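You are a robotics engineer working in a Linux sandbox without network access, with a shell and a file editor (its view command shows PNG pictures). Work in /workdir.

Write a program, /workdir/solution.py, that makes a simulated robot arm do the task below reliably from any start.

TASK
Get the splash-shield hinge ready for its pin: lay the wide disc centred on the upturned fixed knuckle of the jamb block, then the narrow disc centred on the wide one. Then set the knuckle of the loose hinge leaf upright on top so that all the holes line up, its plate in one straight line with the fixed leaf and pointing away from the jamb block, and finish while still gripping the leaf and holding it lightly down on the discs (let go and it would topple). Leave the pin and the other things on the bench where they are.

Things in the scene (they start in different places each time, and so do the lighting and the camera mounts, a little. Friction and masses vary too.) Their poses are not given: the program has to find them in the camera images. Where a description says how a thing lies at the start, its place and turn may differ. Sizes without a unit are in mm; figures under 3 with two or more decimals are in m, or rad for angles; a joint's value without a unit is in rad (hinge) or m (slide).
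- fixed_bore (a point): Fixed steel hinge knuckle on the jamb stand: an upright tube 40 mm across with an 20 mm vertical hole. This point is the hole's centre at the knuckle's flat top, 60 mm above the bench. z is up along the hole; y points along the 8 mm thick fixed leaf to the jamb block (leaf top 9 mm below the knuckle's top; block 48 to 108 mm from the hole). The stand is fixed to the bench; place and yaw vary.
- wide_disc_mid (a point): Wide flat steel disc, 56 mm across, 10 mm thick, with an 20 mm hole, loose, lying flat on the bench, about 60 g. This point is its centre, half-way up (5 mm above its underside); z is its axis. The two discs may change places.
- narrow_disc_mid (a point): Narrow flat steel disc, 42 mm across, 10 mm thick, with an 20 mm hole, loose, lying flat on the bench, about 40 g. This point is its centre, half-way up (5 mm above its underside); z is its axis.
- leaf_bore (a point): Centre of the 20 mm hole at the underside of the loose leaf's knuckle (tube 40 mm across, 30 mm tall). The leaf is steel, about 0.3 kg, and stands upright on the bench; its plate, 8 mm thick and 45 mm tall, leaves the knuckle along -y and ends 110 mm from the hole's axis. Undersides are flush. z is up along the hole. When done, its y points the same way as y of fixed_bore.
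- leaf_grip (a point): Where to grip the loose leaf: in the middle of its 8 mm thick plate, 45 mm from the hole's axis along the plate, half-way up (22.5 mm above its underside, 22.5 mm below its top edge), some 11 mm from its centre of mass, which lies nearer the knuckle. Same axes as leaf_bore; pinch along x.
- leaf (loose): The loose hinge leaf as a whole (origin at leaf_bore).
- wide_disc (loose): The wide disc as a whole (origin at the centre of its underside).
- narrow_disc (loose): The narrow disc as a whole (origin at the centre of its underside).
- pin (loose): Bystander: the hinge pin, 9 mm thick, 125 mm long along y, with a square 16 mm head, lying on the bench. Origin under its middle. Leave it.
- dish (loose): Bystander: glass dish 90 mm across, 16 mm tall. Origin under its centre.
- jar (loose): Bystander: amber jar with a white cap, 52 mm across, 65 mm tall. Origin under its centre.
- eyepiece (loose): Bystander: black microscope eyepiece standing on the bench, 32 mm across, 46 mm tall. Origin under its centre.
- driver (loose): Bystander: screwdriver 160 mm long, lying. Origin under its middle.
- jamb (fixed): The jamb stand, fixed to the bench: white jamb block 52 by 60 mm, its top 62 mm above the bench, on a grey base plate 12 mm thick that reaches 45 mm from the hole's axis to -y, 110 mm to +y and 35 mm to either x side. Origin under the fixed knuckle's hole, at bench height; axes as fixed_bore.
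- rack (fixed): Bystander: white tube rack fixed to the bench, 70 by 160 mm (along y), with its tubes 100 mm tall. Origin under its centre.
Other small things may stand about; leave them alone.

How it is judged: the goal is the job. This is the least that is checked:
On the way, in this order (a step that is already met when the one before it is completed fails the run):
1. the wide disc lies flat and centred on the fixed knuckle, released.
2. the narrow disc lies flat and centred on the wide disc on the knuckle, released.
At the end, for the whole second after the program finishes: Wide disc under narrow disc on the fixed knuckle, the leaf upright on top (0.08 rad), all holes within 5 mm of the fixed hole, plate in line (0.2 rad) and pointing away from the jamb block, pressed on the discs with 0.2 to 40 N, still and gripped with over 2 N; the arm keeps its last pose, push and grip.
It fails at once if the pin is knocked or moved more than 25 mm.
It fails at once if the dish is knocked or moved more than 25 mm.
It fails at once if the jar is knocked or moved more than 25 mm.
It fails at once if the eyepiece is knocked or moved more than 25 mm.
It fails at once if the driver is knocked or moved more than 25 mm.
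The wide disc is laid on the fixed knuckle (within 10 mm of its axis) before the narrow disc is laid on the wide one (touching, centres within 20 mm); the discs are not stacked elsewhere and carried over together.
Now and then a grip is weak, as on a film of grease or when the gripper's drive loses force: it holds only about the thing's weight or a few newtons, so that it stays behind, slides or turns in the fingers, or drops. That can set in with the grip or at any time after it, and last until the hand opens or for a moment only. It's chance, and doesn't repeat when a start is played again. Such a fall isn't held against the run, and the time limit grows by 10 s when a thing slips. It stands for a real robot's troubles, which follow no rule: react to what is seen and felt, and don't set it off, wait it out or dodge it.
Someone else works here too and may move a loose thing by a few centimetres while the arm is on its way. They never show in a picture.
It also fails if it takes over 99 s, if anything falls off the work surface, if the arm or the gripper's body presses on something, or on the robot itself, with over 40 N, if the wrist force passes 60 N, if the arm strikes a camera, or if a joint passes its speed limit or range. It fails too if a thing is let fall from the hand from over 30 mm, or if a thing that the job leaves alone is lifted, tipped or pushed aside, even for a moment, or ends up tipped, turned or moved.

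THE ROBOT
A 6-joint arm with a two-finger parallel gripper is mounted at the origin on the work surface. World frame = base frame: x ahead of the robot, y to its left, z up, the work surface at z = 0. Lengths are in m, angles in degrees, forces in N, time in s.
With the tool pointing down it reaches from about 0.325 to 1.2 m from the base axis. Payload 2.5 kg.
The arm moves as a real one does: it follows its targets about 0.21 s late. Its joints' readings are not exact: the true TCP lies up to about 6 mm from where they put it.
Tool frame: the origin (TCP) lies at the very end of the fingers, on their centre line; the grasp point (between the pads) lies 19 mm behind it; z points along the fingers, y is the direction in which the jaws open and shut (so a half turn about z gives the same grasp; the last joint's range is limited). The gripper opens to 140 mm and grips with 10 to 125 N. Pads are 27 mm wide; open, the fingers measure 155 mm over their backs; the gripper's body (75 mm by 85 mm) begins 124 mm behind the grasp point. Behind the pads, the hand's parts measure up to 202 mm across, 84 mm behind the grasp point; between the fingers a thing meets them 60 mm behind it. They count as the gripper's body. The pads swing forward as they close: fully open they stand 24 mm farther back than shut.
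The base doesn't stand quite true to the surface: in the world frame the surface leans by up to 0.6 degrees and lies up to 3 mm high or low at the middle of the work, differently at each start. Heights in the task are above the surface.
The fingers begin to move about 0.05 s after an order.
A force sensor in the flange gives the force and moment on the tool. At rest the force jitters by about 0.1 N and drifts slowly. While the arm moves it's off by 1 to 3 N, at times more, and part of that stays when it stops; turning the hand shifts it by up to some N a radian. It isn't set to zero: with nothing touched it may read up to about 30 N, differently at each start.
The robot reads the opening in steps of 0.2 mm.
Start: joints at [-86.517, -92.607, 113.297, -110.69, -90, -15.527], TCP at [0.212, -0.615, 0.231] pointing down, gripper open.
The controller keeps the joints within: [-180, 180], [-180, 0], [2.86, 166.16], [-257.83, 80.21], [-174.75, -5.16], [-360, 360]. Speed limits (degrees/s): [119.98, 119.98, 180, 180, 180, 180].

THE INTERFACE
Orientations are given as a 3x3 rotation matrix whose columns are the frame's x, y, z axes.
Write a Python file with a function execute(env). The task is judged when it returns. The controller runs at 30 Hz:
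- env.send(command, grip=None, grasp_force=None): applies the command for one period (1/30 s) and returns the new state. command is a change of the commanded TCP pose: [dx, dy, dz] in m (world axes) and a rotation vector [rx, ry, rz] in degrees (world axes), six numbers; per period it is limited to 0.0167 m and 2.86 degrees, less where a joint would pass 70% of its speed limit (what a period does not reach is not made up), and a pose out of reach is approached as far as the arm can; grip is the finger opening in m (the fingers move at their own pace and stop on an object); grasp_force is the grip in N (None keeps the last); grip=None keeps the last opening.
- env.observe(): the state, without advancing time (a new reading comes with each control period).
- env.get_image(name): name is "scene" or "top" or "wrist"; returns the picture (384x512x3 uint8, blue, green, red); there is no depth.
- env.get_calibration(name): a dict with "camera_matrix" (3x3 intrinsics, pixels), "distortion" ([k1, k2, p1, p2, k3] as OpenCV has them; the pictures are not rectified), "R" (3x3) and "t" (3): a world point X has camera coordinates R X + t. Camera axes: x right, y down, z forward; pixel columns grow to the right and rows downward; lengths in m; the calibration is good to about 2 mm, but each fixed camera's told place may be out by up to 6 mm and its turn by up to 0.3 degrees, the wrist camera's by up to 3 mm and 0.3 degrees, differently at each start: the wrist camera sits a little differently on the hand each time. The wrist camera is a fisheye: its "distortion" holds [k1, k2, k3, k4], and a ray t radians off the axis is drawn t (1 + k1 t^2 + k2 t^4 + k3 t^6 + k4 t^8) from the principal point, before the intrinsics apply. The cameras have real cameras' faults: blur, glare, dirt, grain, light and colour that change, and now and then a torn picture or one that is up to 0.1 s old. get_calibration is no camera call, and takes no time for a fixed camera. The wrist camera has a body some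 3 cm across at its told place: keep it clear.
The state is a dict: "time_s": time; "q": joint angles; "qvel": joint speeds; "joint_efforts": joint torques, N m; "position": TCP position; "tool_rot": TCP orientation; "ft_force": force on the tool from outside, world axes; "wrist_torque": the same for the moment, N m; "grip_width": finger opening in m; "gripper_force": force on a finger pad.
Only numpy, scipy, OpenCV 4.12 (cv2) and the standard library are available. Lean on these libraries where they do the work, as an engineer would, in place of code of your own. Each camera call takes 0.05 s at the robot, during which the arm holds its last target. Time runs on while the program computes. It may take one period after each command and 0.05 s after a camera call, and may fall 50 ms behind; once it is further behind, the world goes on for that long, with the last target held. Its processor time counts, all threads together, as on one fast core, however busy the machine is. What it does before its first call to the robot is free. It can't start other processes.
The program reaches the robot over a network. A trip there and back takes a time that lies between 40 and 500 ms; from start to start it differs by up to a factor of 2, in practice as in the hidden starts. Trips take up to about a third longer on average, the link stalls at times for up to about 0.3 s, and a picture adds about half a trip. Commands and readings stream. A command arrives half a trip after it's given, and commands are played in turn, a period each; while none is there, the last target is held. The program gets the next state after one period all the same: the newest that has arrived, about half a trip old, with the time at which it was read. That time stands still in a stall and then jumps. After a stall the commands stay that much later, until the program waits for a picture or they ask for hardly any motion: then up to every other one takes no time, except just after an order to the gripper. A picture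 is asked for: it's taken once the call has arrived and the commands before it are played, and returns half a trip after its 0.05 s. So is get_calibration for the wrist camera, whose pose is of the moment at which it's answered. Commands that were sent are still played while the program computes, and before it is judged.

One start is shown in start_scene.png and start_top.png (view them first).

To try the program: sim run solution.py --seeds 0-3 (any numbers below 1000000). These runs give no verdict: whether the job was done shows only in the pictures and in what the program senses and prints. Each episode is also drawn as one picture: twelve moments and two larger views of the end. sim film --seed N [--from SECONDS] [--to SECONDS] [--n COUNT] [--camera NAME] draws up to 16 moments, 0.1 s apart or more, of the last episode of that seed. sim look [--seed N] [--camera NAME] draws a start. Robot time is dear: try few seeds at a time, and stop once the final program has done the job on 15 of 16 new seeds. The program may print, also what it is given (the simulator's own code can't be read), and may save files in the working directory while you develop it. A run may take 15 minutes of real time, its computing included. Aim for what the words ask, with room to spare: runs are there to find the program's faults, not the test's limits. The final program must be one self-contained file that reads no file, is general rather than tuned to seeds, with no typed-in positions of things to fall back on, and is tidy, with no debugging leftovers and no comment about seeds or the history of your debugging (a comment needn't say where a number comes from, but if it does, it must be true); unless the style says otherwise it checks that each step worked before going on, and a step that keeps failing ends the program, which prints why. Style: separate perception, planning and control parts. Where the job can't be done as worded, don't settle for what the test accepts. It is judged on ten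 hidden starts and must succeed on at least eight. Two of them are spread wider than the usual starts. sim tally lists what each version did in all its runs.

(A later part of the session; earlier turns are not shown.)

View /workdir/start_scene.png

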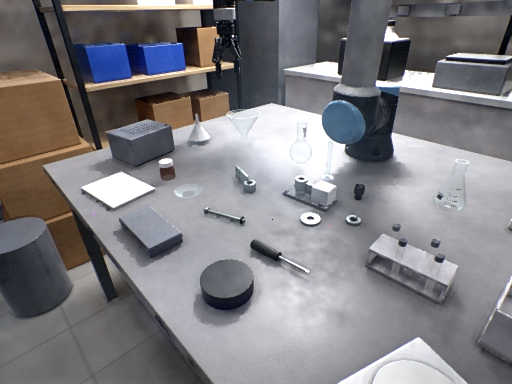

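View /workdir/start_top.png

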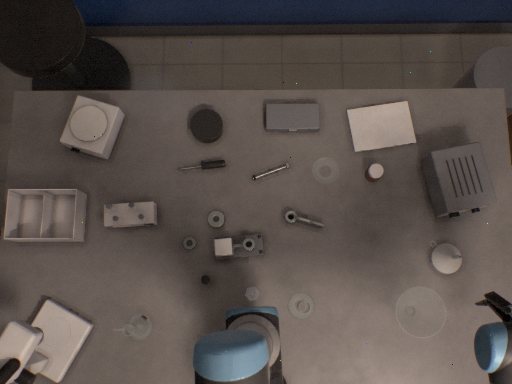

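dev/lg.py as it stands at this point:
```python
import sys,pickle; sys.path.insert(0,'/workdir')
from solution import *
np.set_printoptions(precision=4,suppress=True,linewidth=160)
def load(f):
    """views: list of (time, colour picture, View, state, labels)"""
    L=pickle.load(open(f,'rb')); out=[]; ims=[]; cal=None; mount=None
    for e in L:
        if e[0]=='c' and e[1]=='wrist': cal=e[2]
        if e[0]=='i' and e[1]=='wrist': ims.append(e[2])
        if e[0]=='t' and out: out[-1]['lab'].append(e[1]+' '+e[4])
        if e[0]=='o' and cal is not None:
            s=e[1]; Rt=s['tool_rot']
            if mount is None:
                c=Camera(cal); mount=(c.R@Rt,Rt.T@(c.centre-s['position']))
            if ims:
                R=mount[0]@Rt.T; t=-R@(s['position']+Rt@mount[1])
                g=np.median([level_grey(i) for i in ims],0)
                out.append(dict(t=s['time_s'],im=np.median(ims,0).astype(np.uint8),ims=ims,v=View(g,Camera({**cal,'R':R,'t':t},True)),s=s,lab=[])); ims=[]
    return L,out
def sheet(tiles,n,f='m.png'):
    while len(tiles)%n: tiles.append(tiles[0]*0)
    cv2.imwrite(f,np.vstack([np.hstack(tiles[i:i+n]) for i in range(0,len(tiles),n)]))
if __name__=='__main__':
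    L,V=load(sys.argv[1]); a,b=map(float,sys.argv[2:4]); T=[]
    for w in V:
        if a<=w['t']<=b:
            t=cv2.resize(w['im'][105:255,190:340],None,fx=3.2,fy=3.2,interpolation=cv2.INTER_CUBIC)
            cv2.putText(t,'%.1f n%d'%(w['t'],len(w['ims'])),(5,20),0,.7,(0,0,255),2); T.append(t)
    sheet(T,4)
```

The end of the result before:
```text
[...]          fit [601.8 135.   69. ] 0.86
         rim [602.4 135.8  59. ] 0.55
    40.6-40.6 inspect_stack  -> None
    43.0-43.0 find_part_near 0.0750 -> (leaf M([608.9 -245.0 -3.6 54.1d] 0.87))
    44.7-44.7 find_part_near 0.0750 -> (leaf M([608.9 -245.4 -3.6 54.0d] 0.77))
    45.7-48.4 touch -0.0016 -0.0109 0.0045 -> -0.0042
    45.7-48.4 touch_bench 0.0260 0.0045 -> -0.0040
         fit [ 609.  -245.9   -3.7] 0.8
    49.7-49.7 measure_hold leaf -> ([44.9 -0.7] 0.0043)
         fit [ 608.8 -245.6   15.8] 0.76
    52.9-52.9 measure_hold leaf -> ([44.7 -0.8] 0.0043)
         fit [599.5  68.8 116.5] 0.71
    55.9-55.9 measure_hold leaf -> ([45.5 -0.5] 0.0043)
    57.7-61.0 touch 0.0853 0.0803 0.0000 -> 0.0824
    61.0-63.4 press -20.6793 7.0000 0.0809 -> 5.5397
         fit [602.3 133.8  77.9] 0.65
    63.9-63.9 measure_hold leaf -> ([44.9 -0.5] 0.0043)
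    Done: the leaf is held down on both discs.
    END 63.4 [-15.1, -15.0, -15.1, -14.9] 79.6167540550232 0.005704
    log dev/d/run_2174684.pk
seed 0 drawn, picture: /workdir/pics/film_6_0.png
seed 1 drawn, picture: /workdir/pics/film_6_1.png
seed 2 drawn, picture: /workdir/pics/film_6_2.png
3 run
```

View /workdir/pics/film_6_0.png

```bash
cd /workdir; python3 dev/lg.py dev/d/run_2175549.pk 50 102; cat > dev/tr.py <<'E'
import sys,pickle,numpy as np
np.set_printoptions(precision=2,suppress=True,linewidth=160)
L=pickle.load(open(sys.argv[1],'rb')); a,b,k=float(sys.argv[2]),float(sys.argv[3]),int(sys.argv[4])
z=[e for e in L if e[0]=='o'][0][1]['position'].copy(); n=0
for e in L:
    if e[0]=='s':
        z+=e[1][:3]; s=e[4]; t=s['time_s']; n+=1
        if a<t<b and (n%k==0 or e[2] is not None or e[3]): print('%.2f cmd %.2f'%(t,z[2]*1e3),(s['position']-z)*1e3,s['ft_force'].round(1),s['wrist_torque'].round(2),'%.1f %.1f'%(s['grip_width']*1e3,s['gripper_force']),e[2],e[3])
E
python3 dev/tr.py dev/d/run_2175549.pk 52 57 5; python3 dev/tr.py dev/d/run_2175549.pk 59.9 69 3;python3 dev/tr.py dev/d/run_2175549.pk 76 80 3
```

View /workdir/m.png

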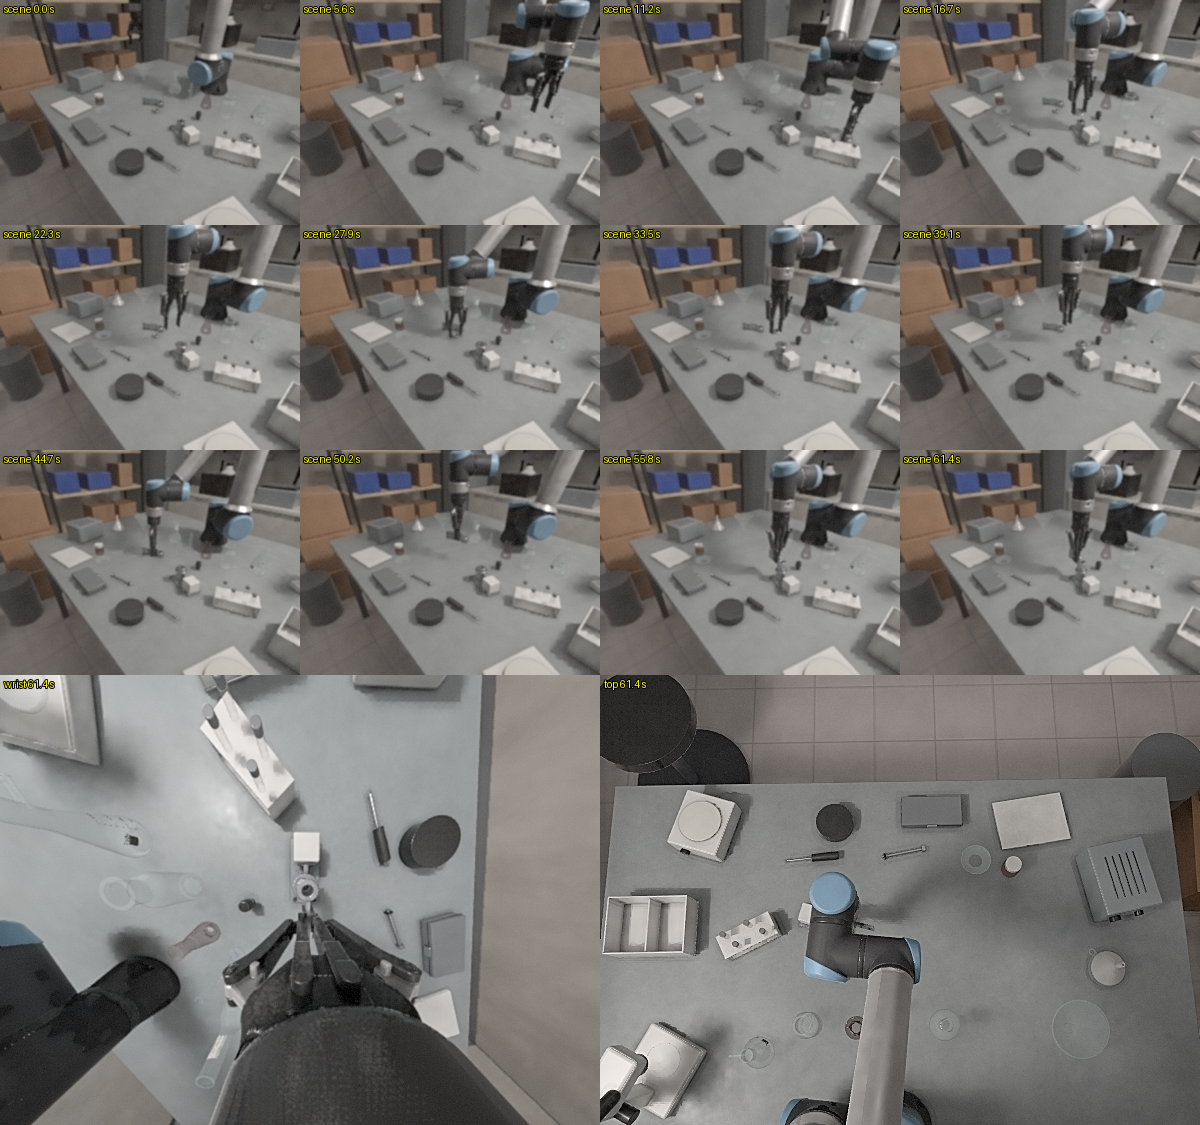

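```text
52.11 cmd 2.76 [ 0.01 -0.   -4.35] [-1.4 -3.1 -6. ] [-0.1   0.06 -0.01] 26.0 0.0 None None
52.27 cmd 2.76 [ 0.04 -0.02 -1.36] [-1.4 -3.6 -5.4] [-0.09  0.06 -0.02] 26.0 0.0 None None
52.41 cmd 2.76 [ 0.05 -0.04 -0.37] [-1.5 -3.1 -5.2] [-0.08  0.06 -0.  ] 26.0 0.0 0.0 80.0
52.44 cmd 2.76 [ 0.03 -0.03 -0.27] [-1.3 -2.8 -5.3] [-0.1   0.07  0.01] 26.0 0.0 None None
52.61 cmd 2.76 [ 0.01 -0.01 -0.04] [-1.5 -3.3 -4.9] [-0.1   0.02 -0.02] 9.9 0.4 None None
52.77 cmd 2.76 [ 0.19 -0.18  0.2 ] [-0.8 -3.5 -3.6] [-0.25 -0.13 -0.01] 6.0 78.1 None None
53.37 cmd 3.42 [ 0.18 -0.19 -0.46] [-1.3 -3.2 -3.8] [-0.26 -0.13  0.01] 6.0 78.1 None None
53.53 cmd 12.76 [ 0.13 -0.14 -9.75] [-1.4 -3.1 -5.6] [-0.23 -0.05  0.  ] 6.0 77.9 None None
53.70 cmd 22.09 [ -0.34   0.28 -16.43] [-1.6 -3.2 -8.7] [-0.12  0.08  0.  ] 6.0 77.8 None None
53.87 cmd 22.76 [-0.18  0.16 -8.01] [-1.8 -3.7 -8. ] [-0.12  0.09 -0.01] 5.5 80.6 None None
54.03 cmd 22.76 [-0.09  0.08 -2.12] [-1.8 -3.  -8.1] [-0.13  0.08  0.  ] 5.5 80.6 None None
54.20 cmd 22.76 [-0.16  0.14 -0.62] [-1.7 -2.5 -8.9] [-0.13  0.08  0.  ] 5.5 80.6 None None
54.37 cmd 22.76 [-0.21  0.19 -0.33] [-2.  -2.7 -8.7] [-0.14  0.09 -0.  ] 5.5 80.6 None None
54.53 cmd 22.76 [-0.2   0.19 -0.26] [-1.7 -2.9 -9. ] [-0.11  0.08  0.01] 5.5 80.6 None None
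54.70 cmd 22.76 [-0.21  0.19 -0.26] [-1.7 -2.8 -8.8] [-0.13  0.08 -0.  ] 5.5 80.6 None None
54.87 cmd 22.76 [-0.21  0.18 -0.24] [-1.8 -3.2 -8.7] [-0.12  0.09 -0.01] 5.5 80.6 None None
55.03 cmd 22.76 [-0.21  0.19 -0.24] [-1.6 -3.1 -8.9] [-0.14  0.08  0.01] 5.5 80.6 None None
55.20 cmd 22.76 [-0.21  0.18 -0.25] [-1.8 -2.9 -8.9] [-0.13  0.1   0.  ] 5.5 80.6 None None
55.37 cmd 22.76 [-0.21  0.18 -0.24] [-1.9 -2.8 -9. ] [-0.12  0.09 -0.  ] 5.5 80.6 None None
55.53 cmd 22.76 [-0.22  0.19 -0.25] [-1.7 -2.8 -8.9] [-0.13  0.08 -0.  ] 5.5 80.6 None None
55.70 cmd 22.79 [-0.24  0.21 -0.28] [-1.6 -2.7 -8.9] [-0.12  0.08 -0.01] 5.5 80.6 None None
55.87 cmd 22.97 [-0.38  0.35 -0.44] [-1.8 -2.6 -9. ] [-0.13  0.09  0.  ] 5.5 80.6 None None
56.46 cmd 23.09 [-0.21  0.19 -0.34] [-1.5 -2.4 -8.7] [-0.13  0.08  0.02] 5.5 80.6 None None
56.62 cmd 34.90 [ -0.22   0.19 -12.14] [-1.7 -2.4 -8.7] [-0.13  0.08  0.01] 5.5 80.6 None None
56.79 cmd 71.85 [ -0.38   0.33 -46.4 ] [-1.6 -3.5 -9.7] [-0.13  0.09 -0.01] 5.5 80.6 None None
56.96 cmd 108.80 [ -0.39   0.32 -64.3 ] [ -2.1  -3.5 -10. ] [-0.12  0.09 -0.  ] 5.5 80.6 None None
59.98 cmd 119.30 [ 1.81 -4.53  0.76] [-3.7 -4.2 -8.2] [-0.14  0.03  0.06] 5.5 80.7 None None
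60.08 cmd 115.30 [  9.57 -21.56   4.74] [-4.  -4.2 -8.3] [-0.19  0.05  0.05] 5.5 80.7 None None
60.18 cmd 109.87 [ 19.49 -43.17   9.83] [-3.4 -5.5 -7.4] [-0.35 -0.05  0.07] 5.5 80.7 None None
60.28 cmd 106.95 [ 21.75 -47.8   10.96] [-3.  -6.4 -7.8] [-0.47 -0.1   0.05] 5.5 80.7 None None
60.38 cmd 106.48 [ 15.61 -34.14   7.7 ] [-3.2 -4.1 -8.7] [-0.15  0.01  0.07] 5.5 80.7 None None
60.48 cmd 106.18 [  8.24 -17.91   4.24] [-4.1 -3.6 -8.6] [0.1  0.14 0.06] 5.5 80.7 None None
60.58 cmd 104.29 [ 3.34 -7.7   3.66] [-4.7 -2.8 -8.5] [0.05 0.15 0.06] 5.5 80.7 None None
60.68 cmd 100.47 [ 1.15 -3.03  6.31] [-3.9 -3.5 -7.9] [-0.06  0.1   0.07] 5.5 80.7 None None
60.78 cmd 96.08 [ 0.33 -1.15  9.5 ] [-4.7 -3.8 -8.3] [-0.12  0.06  0.08] 5.5 80.7 None None
60.88 cmd 92.80 [ 0.02 -0.43 10.49] [-4.1 -3.6 -7.8] [-0.12  0.05  0.07] 5.5 80.7 None None
60.98 cmd 91.58 [-0.14 -0.16  8.3 ] [-3.7 -3.4 -7.8] [-0.13  0.05  0.06] 5.5 80.7 None None
61.08 cmd 91.48 [-0.25 -0.06  4.76] [-4.4 -4.  -7.9] [-0.14  0.04  0.08] 5.5 80.7 None None
61.18 cmd 91.48 [-0.33 -0.01  2.06] [-4.  -3.5 -8. ] [-0.14  0.05  0.07] 5.5 80.7 None None
61.28 cmd 91.48 [-0.33  0.01  0.66] [-3.7 -4.  -8.2] [-0.15  0.04  0.07] 5.5 80.7 None None
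61.38 cmd 91.48 [-0.31 -0.    0.07] [-3.9 -4.3 -8.5] [-0.15  0.05  0.07] 5.5 80.7 None None
61.48 cmd 91.48 [-0.3   0.01 -0.16] [-4.2 -4.4 -8.2] [-0.15  0.05  0.09] 5.5 80.7 None None
61.58 cmd 91.48 [-0.28  0.01 -0.23] [-4.  -4.6 -8. ] [-0.15  0.07  0.07] 5.5 80.7 None None
61.68 cmd 91.48 [-0.28  0.01 -0.26] [-4.1 -4.1 -7.9] [-0.14  0.05  0.08] 5.5 80.7 None None
61.78 cmd 90.14 [-0.29  0.01  1.05] [-4.1 -4.5 -7.8] [-0.14  0.06  0.06] 5.5 80.7 None None
61.88 cmd 90.13 [-0.28  0.01  1.06] [-3.9 -4.4 -7.8] [-0.15  0.04  0.08] 5.5 80.7 None None
61.98 cmd 90.06 [-0.24  0.01  0.87] [-4.  -4.3 -7.2] [-0.16  0.07  0.06] 5.5 80.7 None None
62.08 cmd 90.88 [-0.08  0.   -0.31] [-4.7 -4.6 -3.5] [-0.04  0.36  0.1 ] 5.5 81.2 None None
62.18 cmd 92.35 [ 0.04 -0.   -1.95] [-4.6 -4.4 -2.3] [0.02 0.46 0.12] 5.5 81.4 None None
62.28 cmd 101.16 [  0.09   0.01 -10.72] [-4.3 -3.7 -2.7] [0.13 0.43 0.1 ] 5.5 81.4 None None
62.38 cmd 113.93 [ -0.13   0.03 -22.85] [-3.5 -4.1 -8.7] [-0.15  0.02  0.06] 5.5 80.8 None None
62.48 cmd 119.84 [ -0.51   0.01 -25.26] [-3.7 -3.8 -9.8] [-0.15  0.05  0.07] 5.5 80.7 None None
62.58 cmd 120.31 [ -0.37   0.13 -17.51] [-3.4 -4.1 -8.8] [-0.15  0.05  0.06] 5.5 80.7 None None
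62.68 cmd 120.31 [ 1.14  5.15 -8.87] [-3.4 -4.6 -7.4] [-0.14  0.03  0.07] 5.5 80.8 None None
62.78 cmd 120.33 [ 5.79 24.38 -3.81] [-2.8 -3.6 -7.9] [-0.11  0.02  0.05] 5.5 80.7 None None
62.88 cmd 120.36 [12.61 53.78 -1.67] [-3.6 -2.  -8.9] [ 0.1  -0.01  0.06] 5.5 80.7 None None
62.98 cmd 120.38 [18.4  78.25 -0.83] [-2.9 -1.7 -8.1] [ 0.25 -0.04  0.06] 5.5 80.7 None None
63.08 cmd 120.41 [21.86 92.21 -0.57] [-3.2 -1.9 -7.7] [ 0.15 -0.03  0.07] 5.5 80.7 None None
63.18 cmd 120.44 [23.73 98.35 -0.37] [-3.4 -2.3 -8.2] [-0.01  0.01  0.06] 5.5 80.7 None None
63.28 cmd 120.47 [ 24.58 100.77  -0.3 ] [-2.4 -3.  -7.8] [-0.09  0.04  0.05] 5.5 80.7 None None
63.38 cmd 120.50 [ 24.97 101.73  -0.27] [-3.4 -3.7 -8.4] [-0.12  0.04  0.05] 5.5 80.7 None None
63.48 cmd 120.52 [ 25.16 102.12  -0.26] [-3.2 -3.4 -7.7] [-0.13  0.05  0.02] 5.5 80.7 None None
63.58 cmd 120.55 [ 25.25 102.31  -0.27] [-2.8 -2.8 -8.8] [-0.13  0.07  0.03] 5.5 80.7 None None
63.68 cmd 120.58 [ 25.27 102.44  -0.31] [-3.4 -2.8 -7.5] [-0.14  0.07  0.02] 5.5 80.7 None None
63.78 cmd 120.61 [ 25.31 102.53  -0.32] [-1.6 -2.7 -8.1] [-0.14  0.07  0.01] 5.5 80.7 None None
63.88 cmd 120.64 [ 25.34 102.61  -0.33] [-2.2 -3.  -8.3] [-0.13  0.07  0.02] 5.5 80.7 None None
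63.98 cmd 120.66 [ 25.2  101.97  -0.32] [-2.  -3.3 -7.9] [-0.12  0.07  0.01] 5.5 80.7 None None
64.08 cmd 120.68 [23.07 92.96 -0.31] [-1.9 -2.6 -7.8] [-0.13  0.07 -0.01] 5.5 80.7 None None
64.18 cmd 120.69 [17.38 68.94 -0.29] [-3.  -2.8 -7.5] [-0.23  0.1   0.02] 5.5 80.7 None None
64.28 cmd 120.57 [10.33 39.81 -0.12] [-2.3 -4.6 -7.3] [-0.45  0.15 -0.01] 5.5 80.7 None None
64.38 cmd 115.49 [ 4.95 18.74  4.95] [-2.6 -4.2 -6.9] [-0.49  0.17 -0.01] 5.5 80.7 None None
64.48 cmd 96.00 [ 1.98  7.77 24.34] [-1.8 -4.4 -7. ] [-0.33  0.13 -0.01] 5.5 80.7 None None
64.58 cmd 69.49 [ 0.82  2.99 49.06] [-1.7 -3.2 -7. ] [-0.21  0.11  0.  ] 5.5 80.7 None None
64.68 cmd 55.26 [ 0.62  0.88 54.54] [-0.9 -2.9 -4.8] [-0.14  0.08 -0.01] 5.5 80.7 None None
64.78 cmd 53.00 [ 0.48  0.12 38.92] [-1.  -4.1 -6.8] [-0.14  0.06 -0.02] 5.5 80.7 None None
64.88 cmd 52.74 [-0.    0.19 20.38] [ 0.  -3.4 -8.9] [-0.13  0.08 -0.01] 5.5 80.7 None None
64.98 cmd 51.08 [-0.31  0.33 10.3 ] [-1.1 -2.3 -8.8] [-0.11  0.08  0.  ] 5.5 80.7 None None
65.08 cmd 47.72 [-0.34  0.31  8.25] [-1.2 -2.9 -8.7] [-0.12  0.08  0.01] 5.5 80.7 None None
65.18 cmd 43.79 [-0.24  0.22  9.44] [-1.  -3.  -8.3] [-0.12  0.08 -0.01] 5.5 80.7 None None
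65.28 cmd 39.84 [-0.17  0.17 10.74] [-1.2 -2.9 -7.6] [-0.13  0.08 -0.  ] 5.5 80.7 None None
65.38 cmd 35.89 [-0.18  0.16 11.41] [-1.3 -2.9 -8.1] [-0.12  0.08 -0.01] 5.5 80.7 None None
65.48 cmd 32.03 [-0.18  0.17 11.61] [-2.3 -2.4 -7.8] [-0.11  0.08  0.01] 5.5 80.7 None None
65.58 cmd 29.15 [-0.19  0.17 10.64] [-0.9 -3.  -7.9] [-0.12  0.08  0.01] 5.5 80.7 None None
65.68 cmd 28.08 [-0.21  0.17  7.84] [-1.3 -2.2 -7.6] [-0.13  0.08 -0.01] 5.5 80.7 None None
65.78 cmd 28.00 [-0.22  0.2   4.4 ] [-2.  -3.6 -8.2] [-0.13  0.08  0.01] 5.5 80.7 None 10.0
65.88 cmd 27.84 [-0.27  0.23  2.06] [-1.8 -3.6 -8. ] [-0.13  0.07 -0.01] 5.5 76.4 None None
65.98 cmd 26.80 [-0.25  0.22  1.82] [-1.3 -3.9 -8.5] [-0.13  0.1  -0.02] 5.5 76.4 None None
66.08 cmd 24.70 [-0.23  0.2   3.32] [-1.2 -3.9 -8.1] [-0.12  0.08 -0.01] 5.5 76.4 None None
66.18 cmd 22.25 [-0.19  0.17  5.15] [-1.1 -3.5 -7.8] [-0.12  0.09 -0.02] 5.5 76.4 None None
66.28 cmd 19.79 [-0.18  0.16  6.37] [-1.8 -2.6 -7.7] [-0.12  0.07  0.01] 5.5 76.4 None None
66.38 cmd 17.32 [-0.19  0.17  6.94] [-1.8 -3.1 -7.2] [-0.11  0.08  0.  ] 5.5 76.4 None None
66.48 cmd 14.86 [-0.19  0.18  7.18] [-1.8 -3.5 -8.1] [-0.12  0.08 -0.  ] 5.5 76.4 None None
66.58 cmd 12.39 [-0.21  0.17  7.27] [-1.6 -2.9 -7.5] [-0.11  0.09  0.  ] 5.5 76.4 None None
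66.68 cmd 9.93 [-0.2   0.18  7.31] [-1.3 -2.9 -7.9] [-0.13  0.09 -0.01] 5.5 76.4 None None
66.78 cmd 7.52 [-0.2   0.16  7.28] [-1.6 -2.5 -8.2] [-0.11  0.07  0.  ] 5.5 76.4 None None
66.88 cmd 5.72 [-0.2   0.18  6.6 ] [-1.9 -3.5 -8.2] [-0.14  0.08  0.  ] 5.5 76.4 None None
66.98 cmd 5.05 [ 0.3  -0.35  5.5 ] [-5.3 -3.6 13.6] [1.06 1.23 0.2 ] 5.5 78.3 None None
67.08 cmd 20.05 [  0.89  -1.04 -10.86] [-4.9 -5.7 17.2] [0.27 1.08 0.17] 5.5 78.2 None None
67.18 cmd 20.05 [  0.97  -1.15 -11.09] [-0.2 -2.9  5.2] [ 0.7  -0.33 -0.02] 5.5 76.9 None None
67.28 cmd 20.05 [-0.1   0.04 -6.77] [-2.2 -2.8 -7.4] [-0.09  0.12  0.01] 5.5 75.3 None None
67.38 cmd 20.05 [-0.08  0.06 -3.01] [-1.4 -3.  -8.6] [-0.13  0.09  0.  ] 5.5 75.3 None None
67.45 cmd 20.05 [-0.11  0.09 -1.71] [-1.4 -4.1 -9. ] [-0.13  0.1  -0.01] 5.5 75.3 0.026000000000000002 None
67.48 cmd 20.05 [-0.13  0.11 -1.31] [-1.7 -3.3 -8.3] [-0.14  0.08 -0.01] 5.5 75.3 None None
67.58 cmd 20.05 [-0.16  0.13 -0.65] [-1.7 -3.6 -8.2] [-0.24  0.06  0.  ] 6.7 48.3 None None
67.68 cmd 20.05 [-0.01  0.01 -0.18] [-1.7 -3.  -5.5] [-0.1   0.07 -0.01] 25.5 0.0 None None
67.78 cmd 21.60 [ 0.01 -0.01 -1.6 ] [-1.1 -2.8 -5.5] [-0.08  0.05 -0.01] 26.0 0.0 None None
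67.88 cmd 31.36 [ -0.01   0.01 -11.32] [-1.2 -2.9 -5.4] [-0.09  0.06 -0.  ] 26.0 0.0 None None
67.98 cmd 51.10 [ -0.09   0.06 -30.51] [-1.1 -3.  -5.6] [-0.09  0.06 -0.01] 26.0 0.0 None None
68.08 cmd 74.24 [ -0.22   0.18 -49.64] [-1.4 -2.8 -5.5] [-0.07  0.06  0.01] 26.0 0.0 None None
68.18 cmd 96.97 [ -0.24   0.18 -61.44] [-1.2 -2.2 -5.5] [-0.09  0.07 -0.01] 26.0 0.0 None None
68.28 cmd 113.89 [  0.01  -0.04 -60.95] [-1.  -3.1 -6.8] [-0.1   0.06  0.  ] 26.0 0.0 None None
68.38 cmd 120.20 [  0.27  -0.28 -46.56] [-0.7 -2.7 -6.1] [-0.09  0.05 -0.01] 26.0 0.0 None None
68.48 cmd 120.69 [  0.5   -0.46 -27.07] [-0.7 -2.8 -4.8] [-0.1   0.06 -0.01] 26.0 0.0 0.026000000000000002 None
68.58 cmd 120.69 [  0.31  -0.41 -12.57] [-2.  -3.6 -3.7] [-0.08  0.06  0.01] 26.0 0.0 None None
68.68 cmd 120.67 [-0.62 -0.06 -5.02] [-1.7 -3.9 -5.2] [-0.1   0.07 -0.02] 26.0 0.0 None None
68.78 cmd 120.66 [-1.36  0.28 -1.89] [-2.2 -3.1 -4.6] [-0.09  0.07 -0.  ] 26.0 0.0 None None
68.88 cmd 120.66 [-1.18  0.3  -0.7 ] [-2.7 -3.7 -4.7] [-0.07  0.08  0.01] 26.0 0.0 None None
68.98 cmd 120.66 [-0.67  0.15 -0.24] [-2.1 -3.2 -4.7] [-0.09  0.04  0.01] 26.0 0.0 None None
76.08 cmd 2.74 [ 0.03 -0.04 -0.53] [-1.9 -3.4 -5.7] [-0.09  0.07 -0.  ] 26.0 0.0 None None
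76.12 cmd 2.74 [ 0.05 -0.05 -0.37] [-1.8 -3.5 -5.4] [-0.09  0.07  0.  ] 26.0 0.0 0.0 80.0
76.18 cmd 2.74 [ 0.01 -0.02 -0.2 ] [-1.6 -3.4 -5.5] [-0.1   0.07 -0.01] 26.0 0.0 None None
76.28 cmd 2.74 [ 0.   -0.   -0.07] [-1.9 -3.2 -5.7] [-0.1   0.07  0.01] 18.1 0.0 None None
76.38 cmd 2.74 [ 0.19 -0.17  0.19] [-0.7 -3.7 -4.6] [-0.21 -0.03 -0.03] 6.0 78.1 None None
76.48 cmd 2.74 [ 0.18 -0.16  0.19] [-0.7 -3.7 -4.1] [-0.24 -0.11 -0.02] 6.0 78.1 None None
77.01 cmd 2.77 [ 0.   -0.02 -0.03] [-0.7 -3.6 -5.9] [-0.18 -0.02 -0.02] 7.7 8.2 None None
77.11 cmd 4.27 [ 0.01 -0.02 -1.52] [-0.6 -3.4 -6. ] [-0.19 -0.02 -0.02] 7.7 8.2 None None
77.21 cmd 10.03 [ 0.   -0.01 -7.27] [-0.4 -3.7 -6.4] [-0.18 -0.03 -0.02] 7.7 8.2 None None
77.31 cmd 17.87 [ -0.08   0.07 -14.6 ] [-0.3 -3.3 -7. ] [-0.13 -0.05 -0.01] 7.7 8.1 None None
77.41 cmd 22.07 [ -0.12   0.11 -16.2 ] [-1.5 -2.8 -6.7] [-0.12 -0.04 -0.01] 7.7 7.5 None None
77.51 cmd 22.74 [ -0.1    0.09 -11.65] [-2.2 -2.9 -6.1] [-0.07  0.15 -0.02] 7.7 6.5 None None
77.61 cmd 22.74 [-0.04  0.01 -6.16] [-2.2 -3.8 -5.4] [-0.04  0.28 -0.01] 7.7 6.6 None None
77.71 cmd 22.74 [-0.   -0.03 -2.66] [-2.6 -3.6 -5.9] [-0.06  0.25  0.01] 7.7 8.0 None None
77.81 cmd 22.74 [-0.01  0.   -1.08] [-1.4 -3.1 -7. ] [-0.1   0.13 -0.01] 7.7 8.0 None None
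77.91 cmd 22.74 [-0.01  0.   -0.43] [-1.1 -2.6 -7.2] [-0.11  0.05 -0.01] 7.7 8.0 None None
78.43 cmd 22.74 [-0.    0.02 -0.02] [-0.9 -3.5 -7. ] [-0.14 -0.05  0.  ] 7.7 8.0 None 10.0
78.53 cmd 22.57 [0.   0.01 0.16] [-1.1 -3.3 -6.5] [-0.05  0.01  0.  ] 7.4 10.6 None None
78.63 cmd 21.54 [-0.    0.01  1.18] [-1.3 -3.3 -6.5] [-0.12 -0.02 -0.02] 7.4 10.6 None None
78.73 cmd 19.45 [0.02 0.01 3.24] [-1.4 -2.5 -4.6] [0.13 0.13 0.  ] 7.4 10.8 None None
78.83 cmd 17.01 [ 0.24 -0.16  5.54] [-3.1 -1.   4.4] [ 0.68  0.7  -0.  ] 7.4 11.7 None None
78.93 cmd 31.19 [ 0.87 -0.68 -8.99] [-4.5  0.7 23.4] [1.49 1.32 0.03] 7.4 14.3 None None
79.03 cmd 31.19 [  1.32  -1.21 -10.02] [-4.4 -0.5 22.2] [0.74 1.43 0.07] 7.4 15.0 None None
79.13 cmd 31.19 [-0.05  0.01 -7.85] [-1.  -2.4 -8.9] [-0.07  0.16 -0.01] 7.4 10.6 None None
79.23 cmd 31.19 [-0.1   0.09 -3.73] [-1.7 -4.  -8.4] [-0.14  0.08 -0.01] 7.4 10.6 None None
79.33 cmd 31.19 [-0.11  0.1  -1.61] [-1.  -2.7 -8.1] [-0.12  0.09 -0.01] 7.4 10.6 0.026000000000000002 None
79.43 cmd 31.19 [-0.16  0.15 -0.77] [-0.8 -2.8 -8.1] [-0.13  0.09 -0.02] 7.4 10.6 None None
79.53 cmd 31.19 [-0.03  0.03 -0.26] [-1.6 -2.7 -4.6] [-0.07  0.05  0.  ] 23.6 0.0 None None
79.63 cmd 31.71 [ 0.01 -0.   -0.59] [-1.3 -2.9 -5.2] [-0.08  0.07 -0.01] 26.0 0.0 None None
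79.73 cmd 38.31 [-0.01  0.   -7.15] [-1.5 -2.9 -5.2] [-0.09  0.05 -0.  ] 26.0 0.0 None None
79.83 cmd 56.05 [ -0.04   0.02 -24.66] [-1.7 -3.2 -5.3] [-0.09  0.07 -0.01] 26.0 0.0 None None
79.93 cmd 79.87 [ -0.18   0.13 -46.  ] [-1.7 -3.  -6.1] [-0.11  0.06  0.02] 26.0 0.0 None None
```

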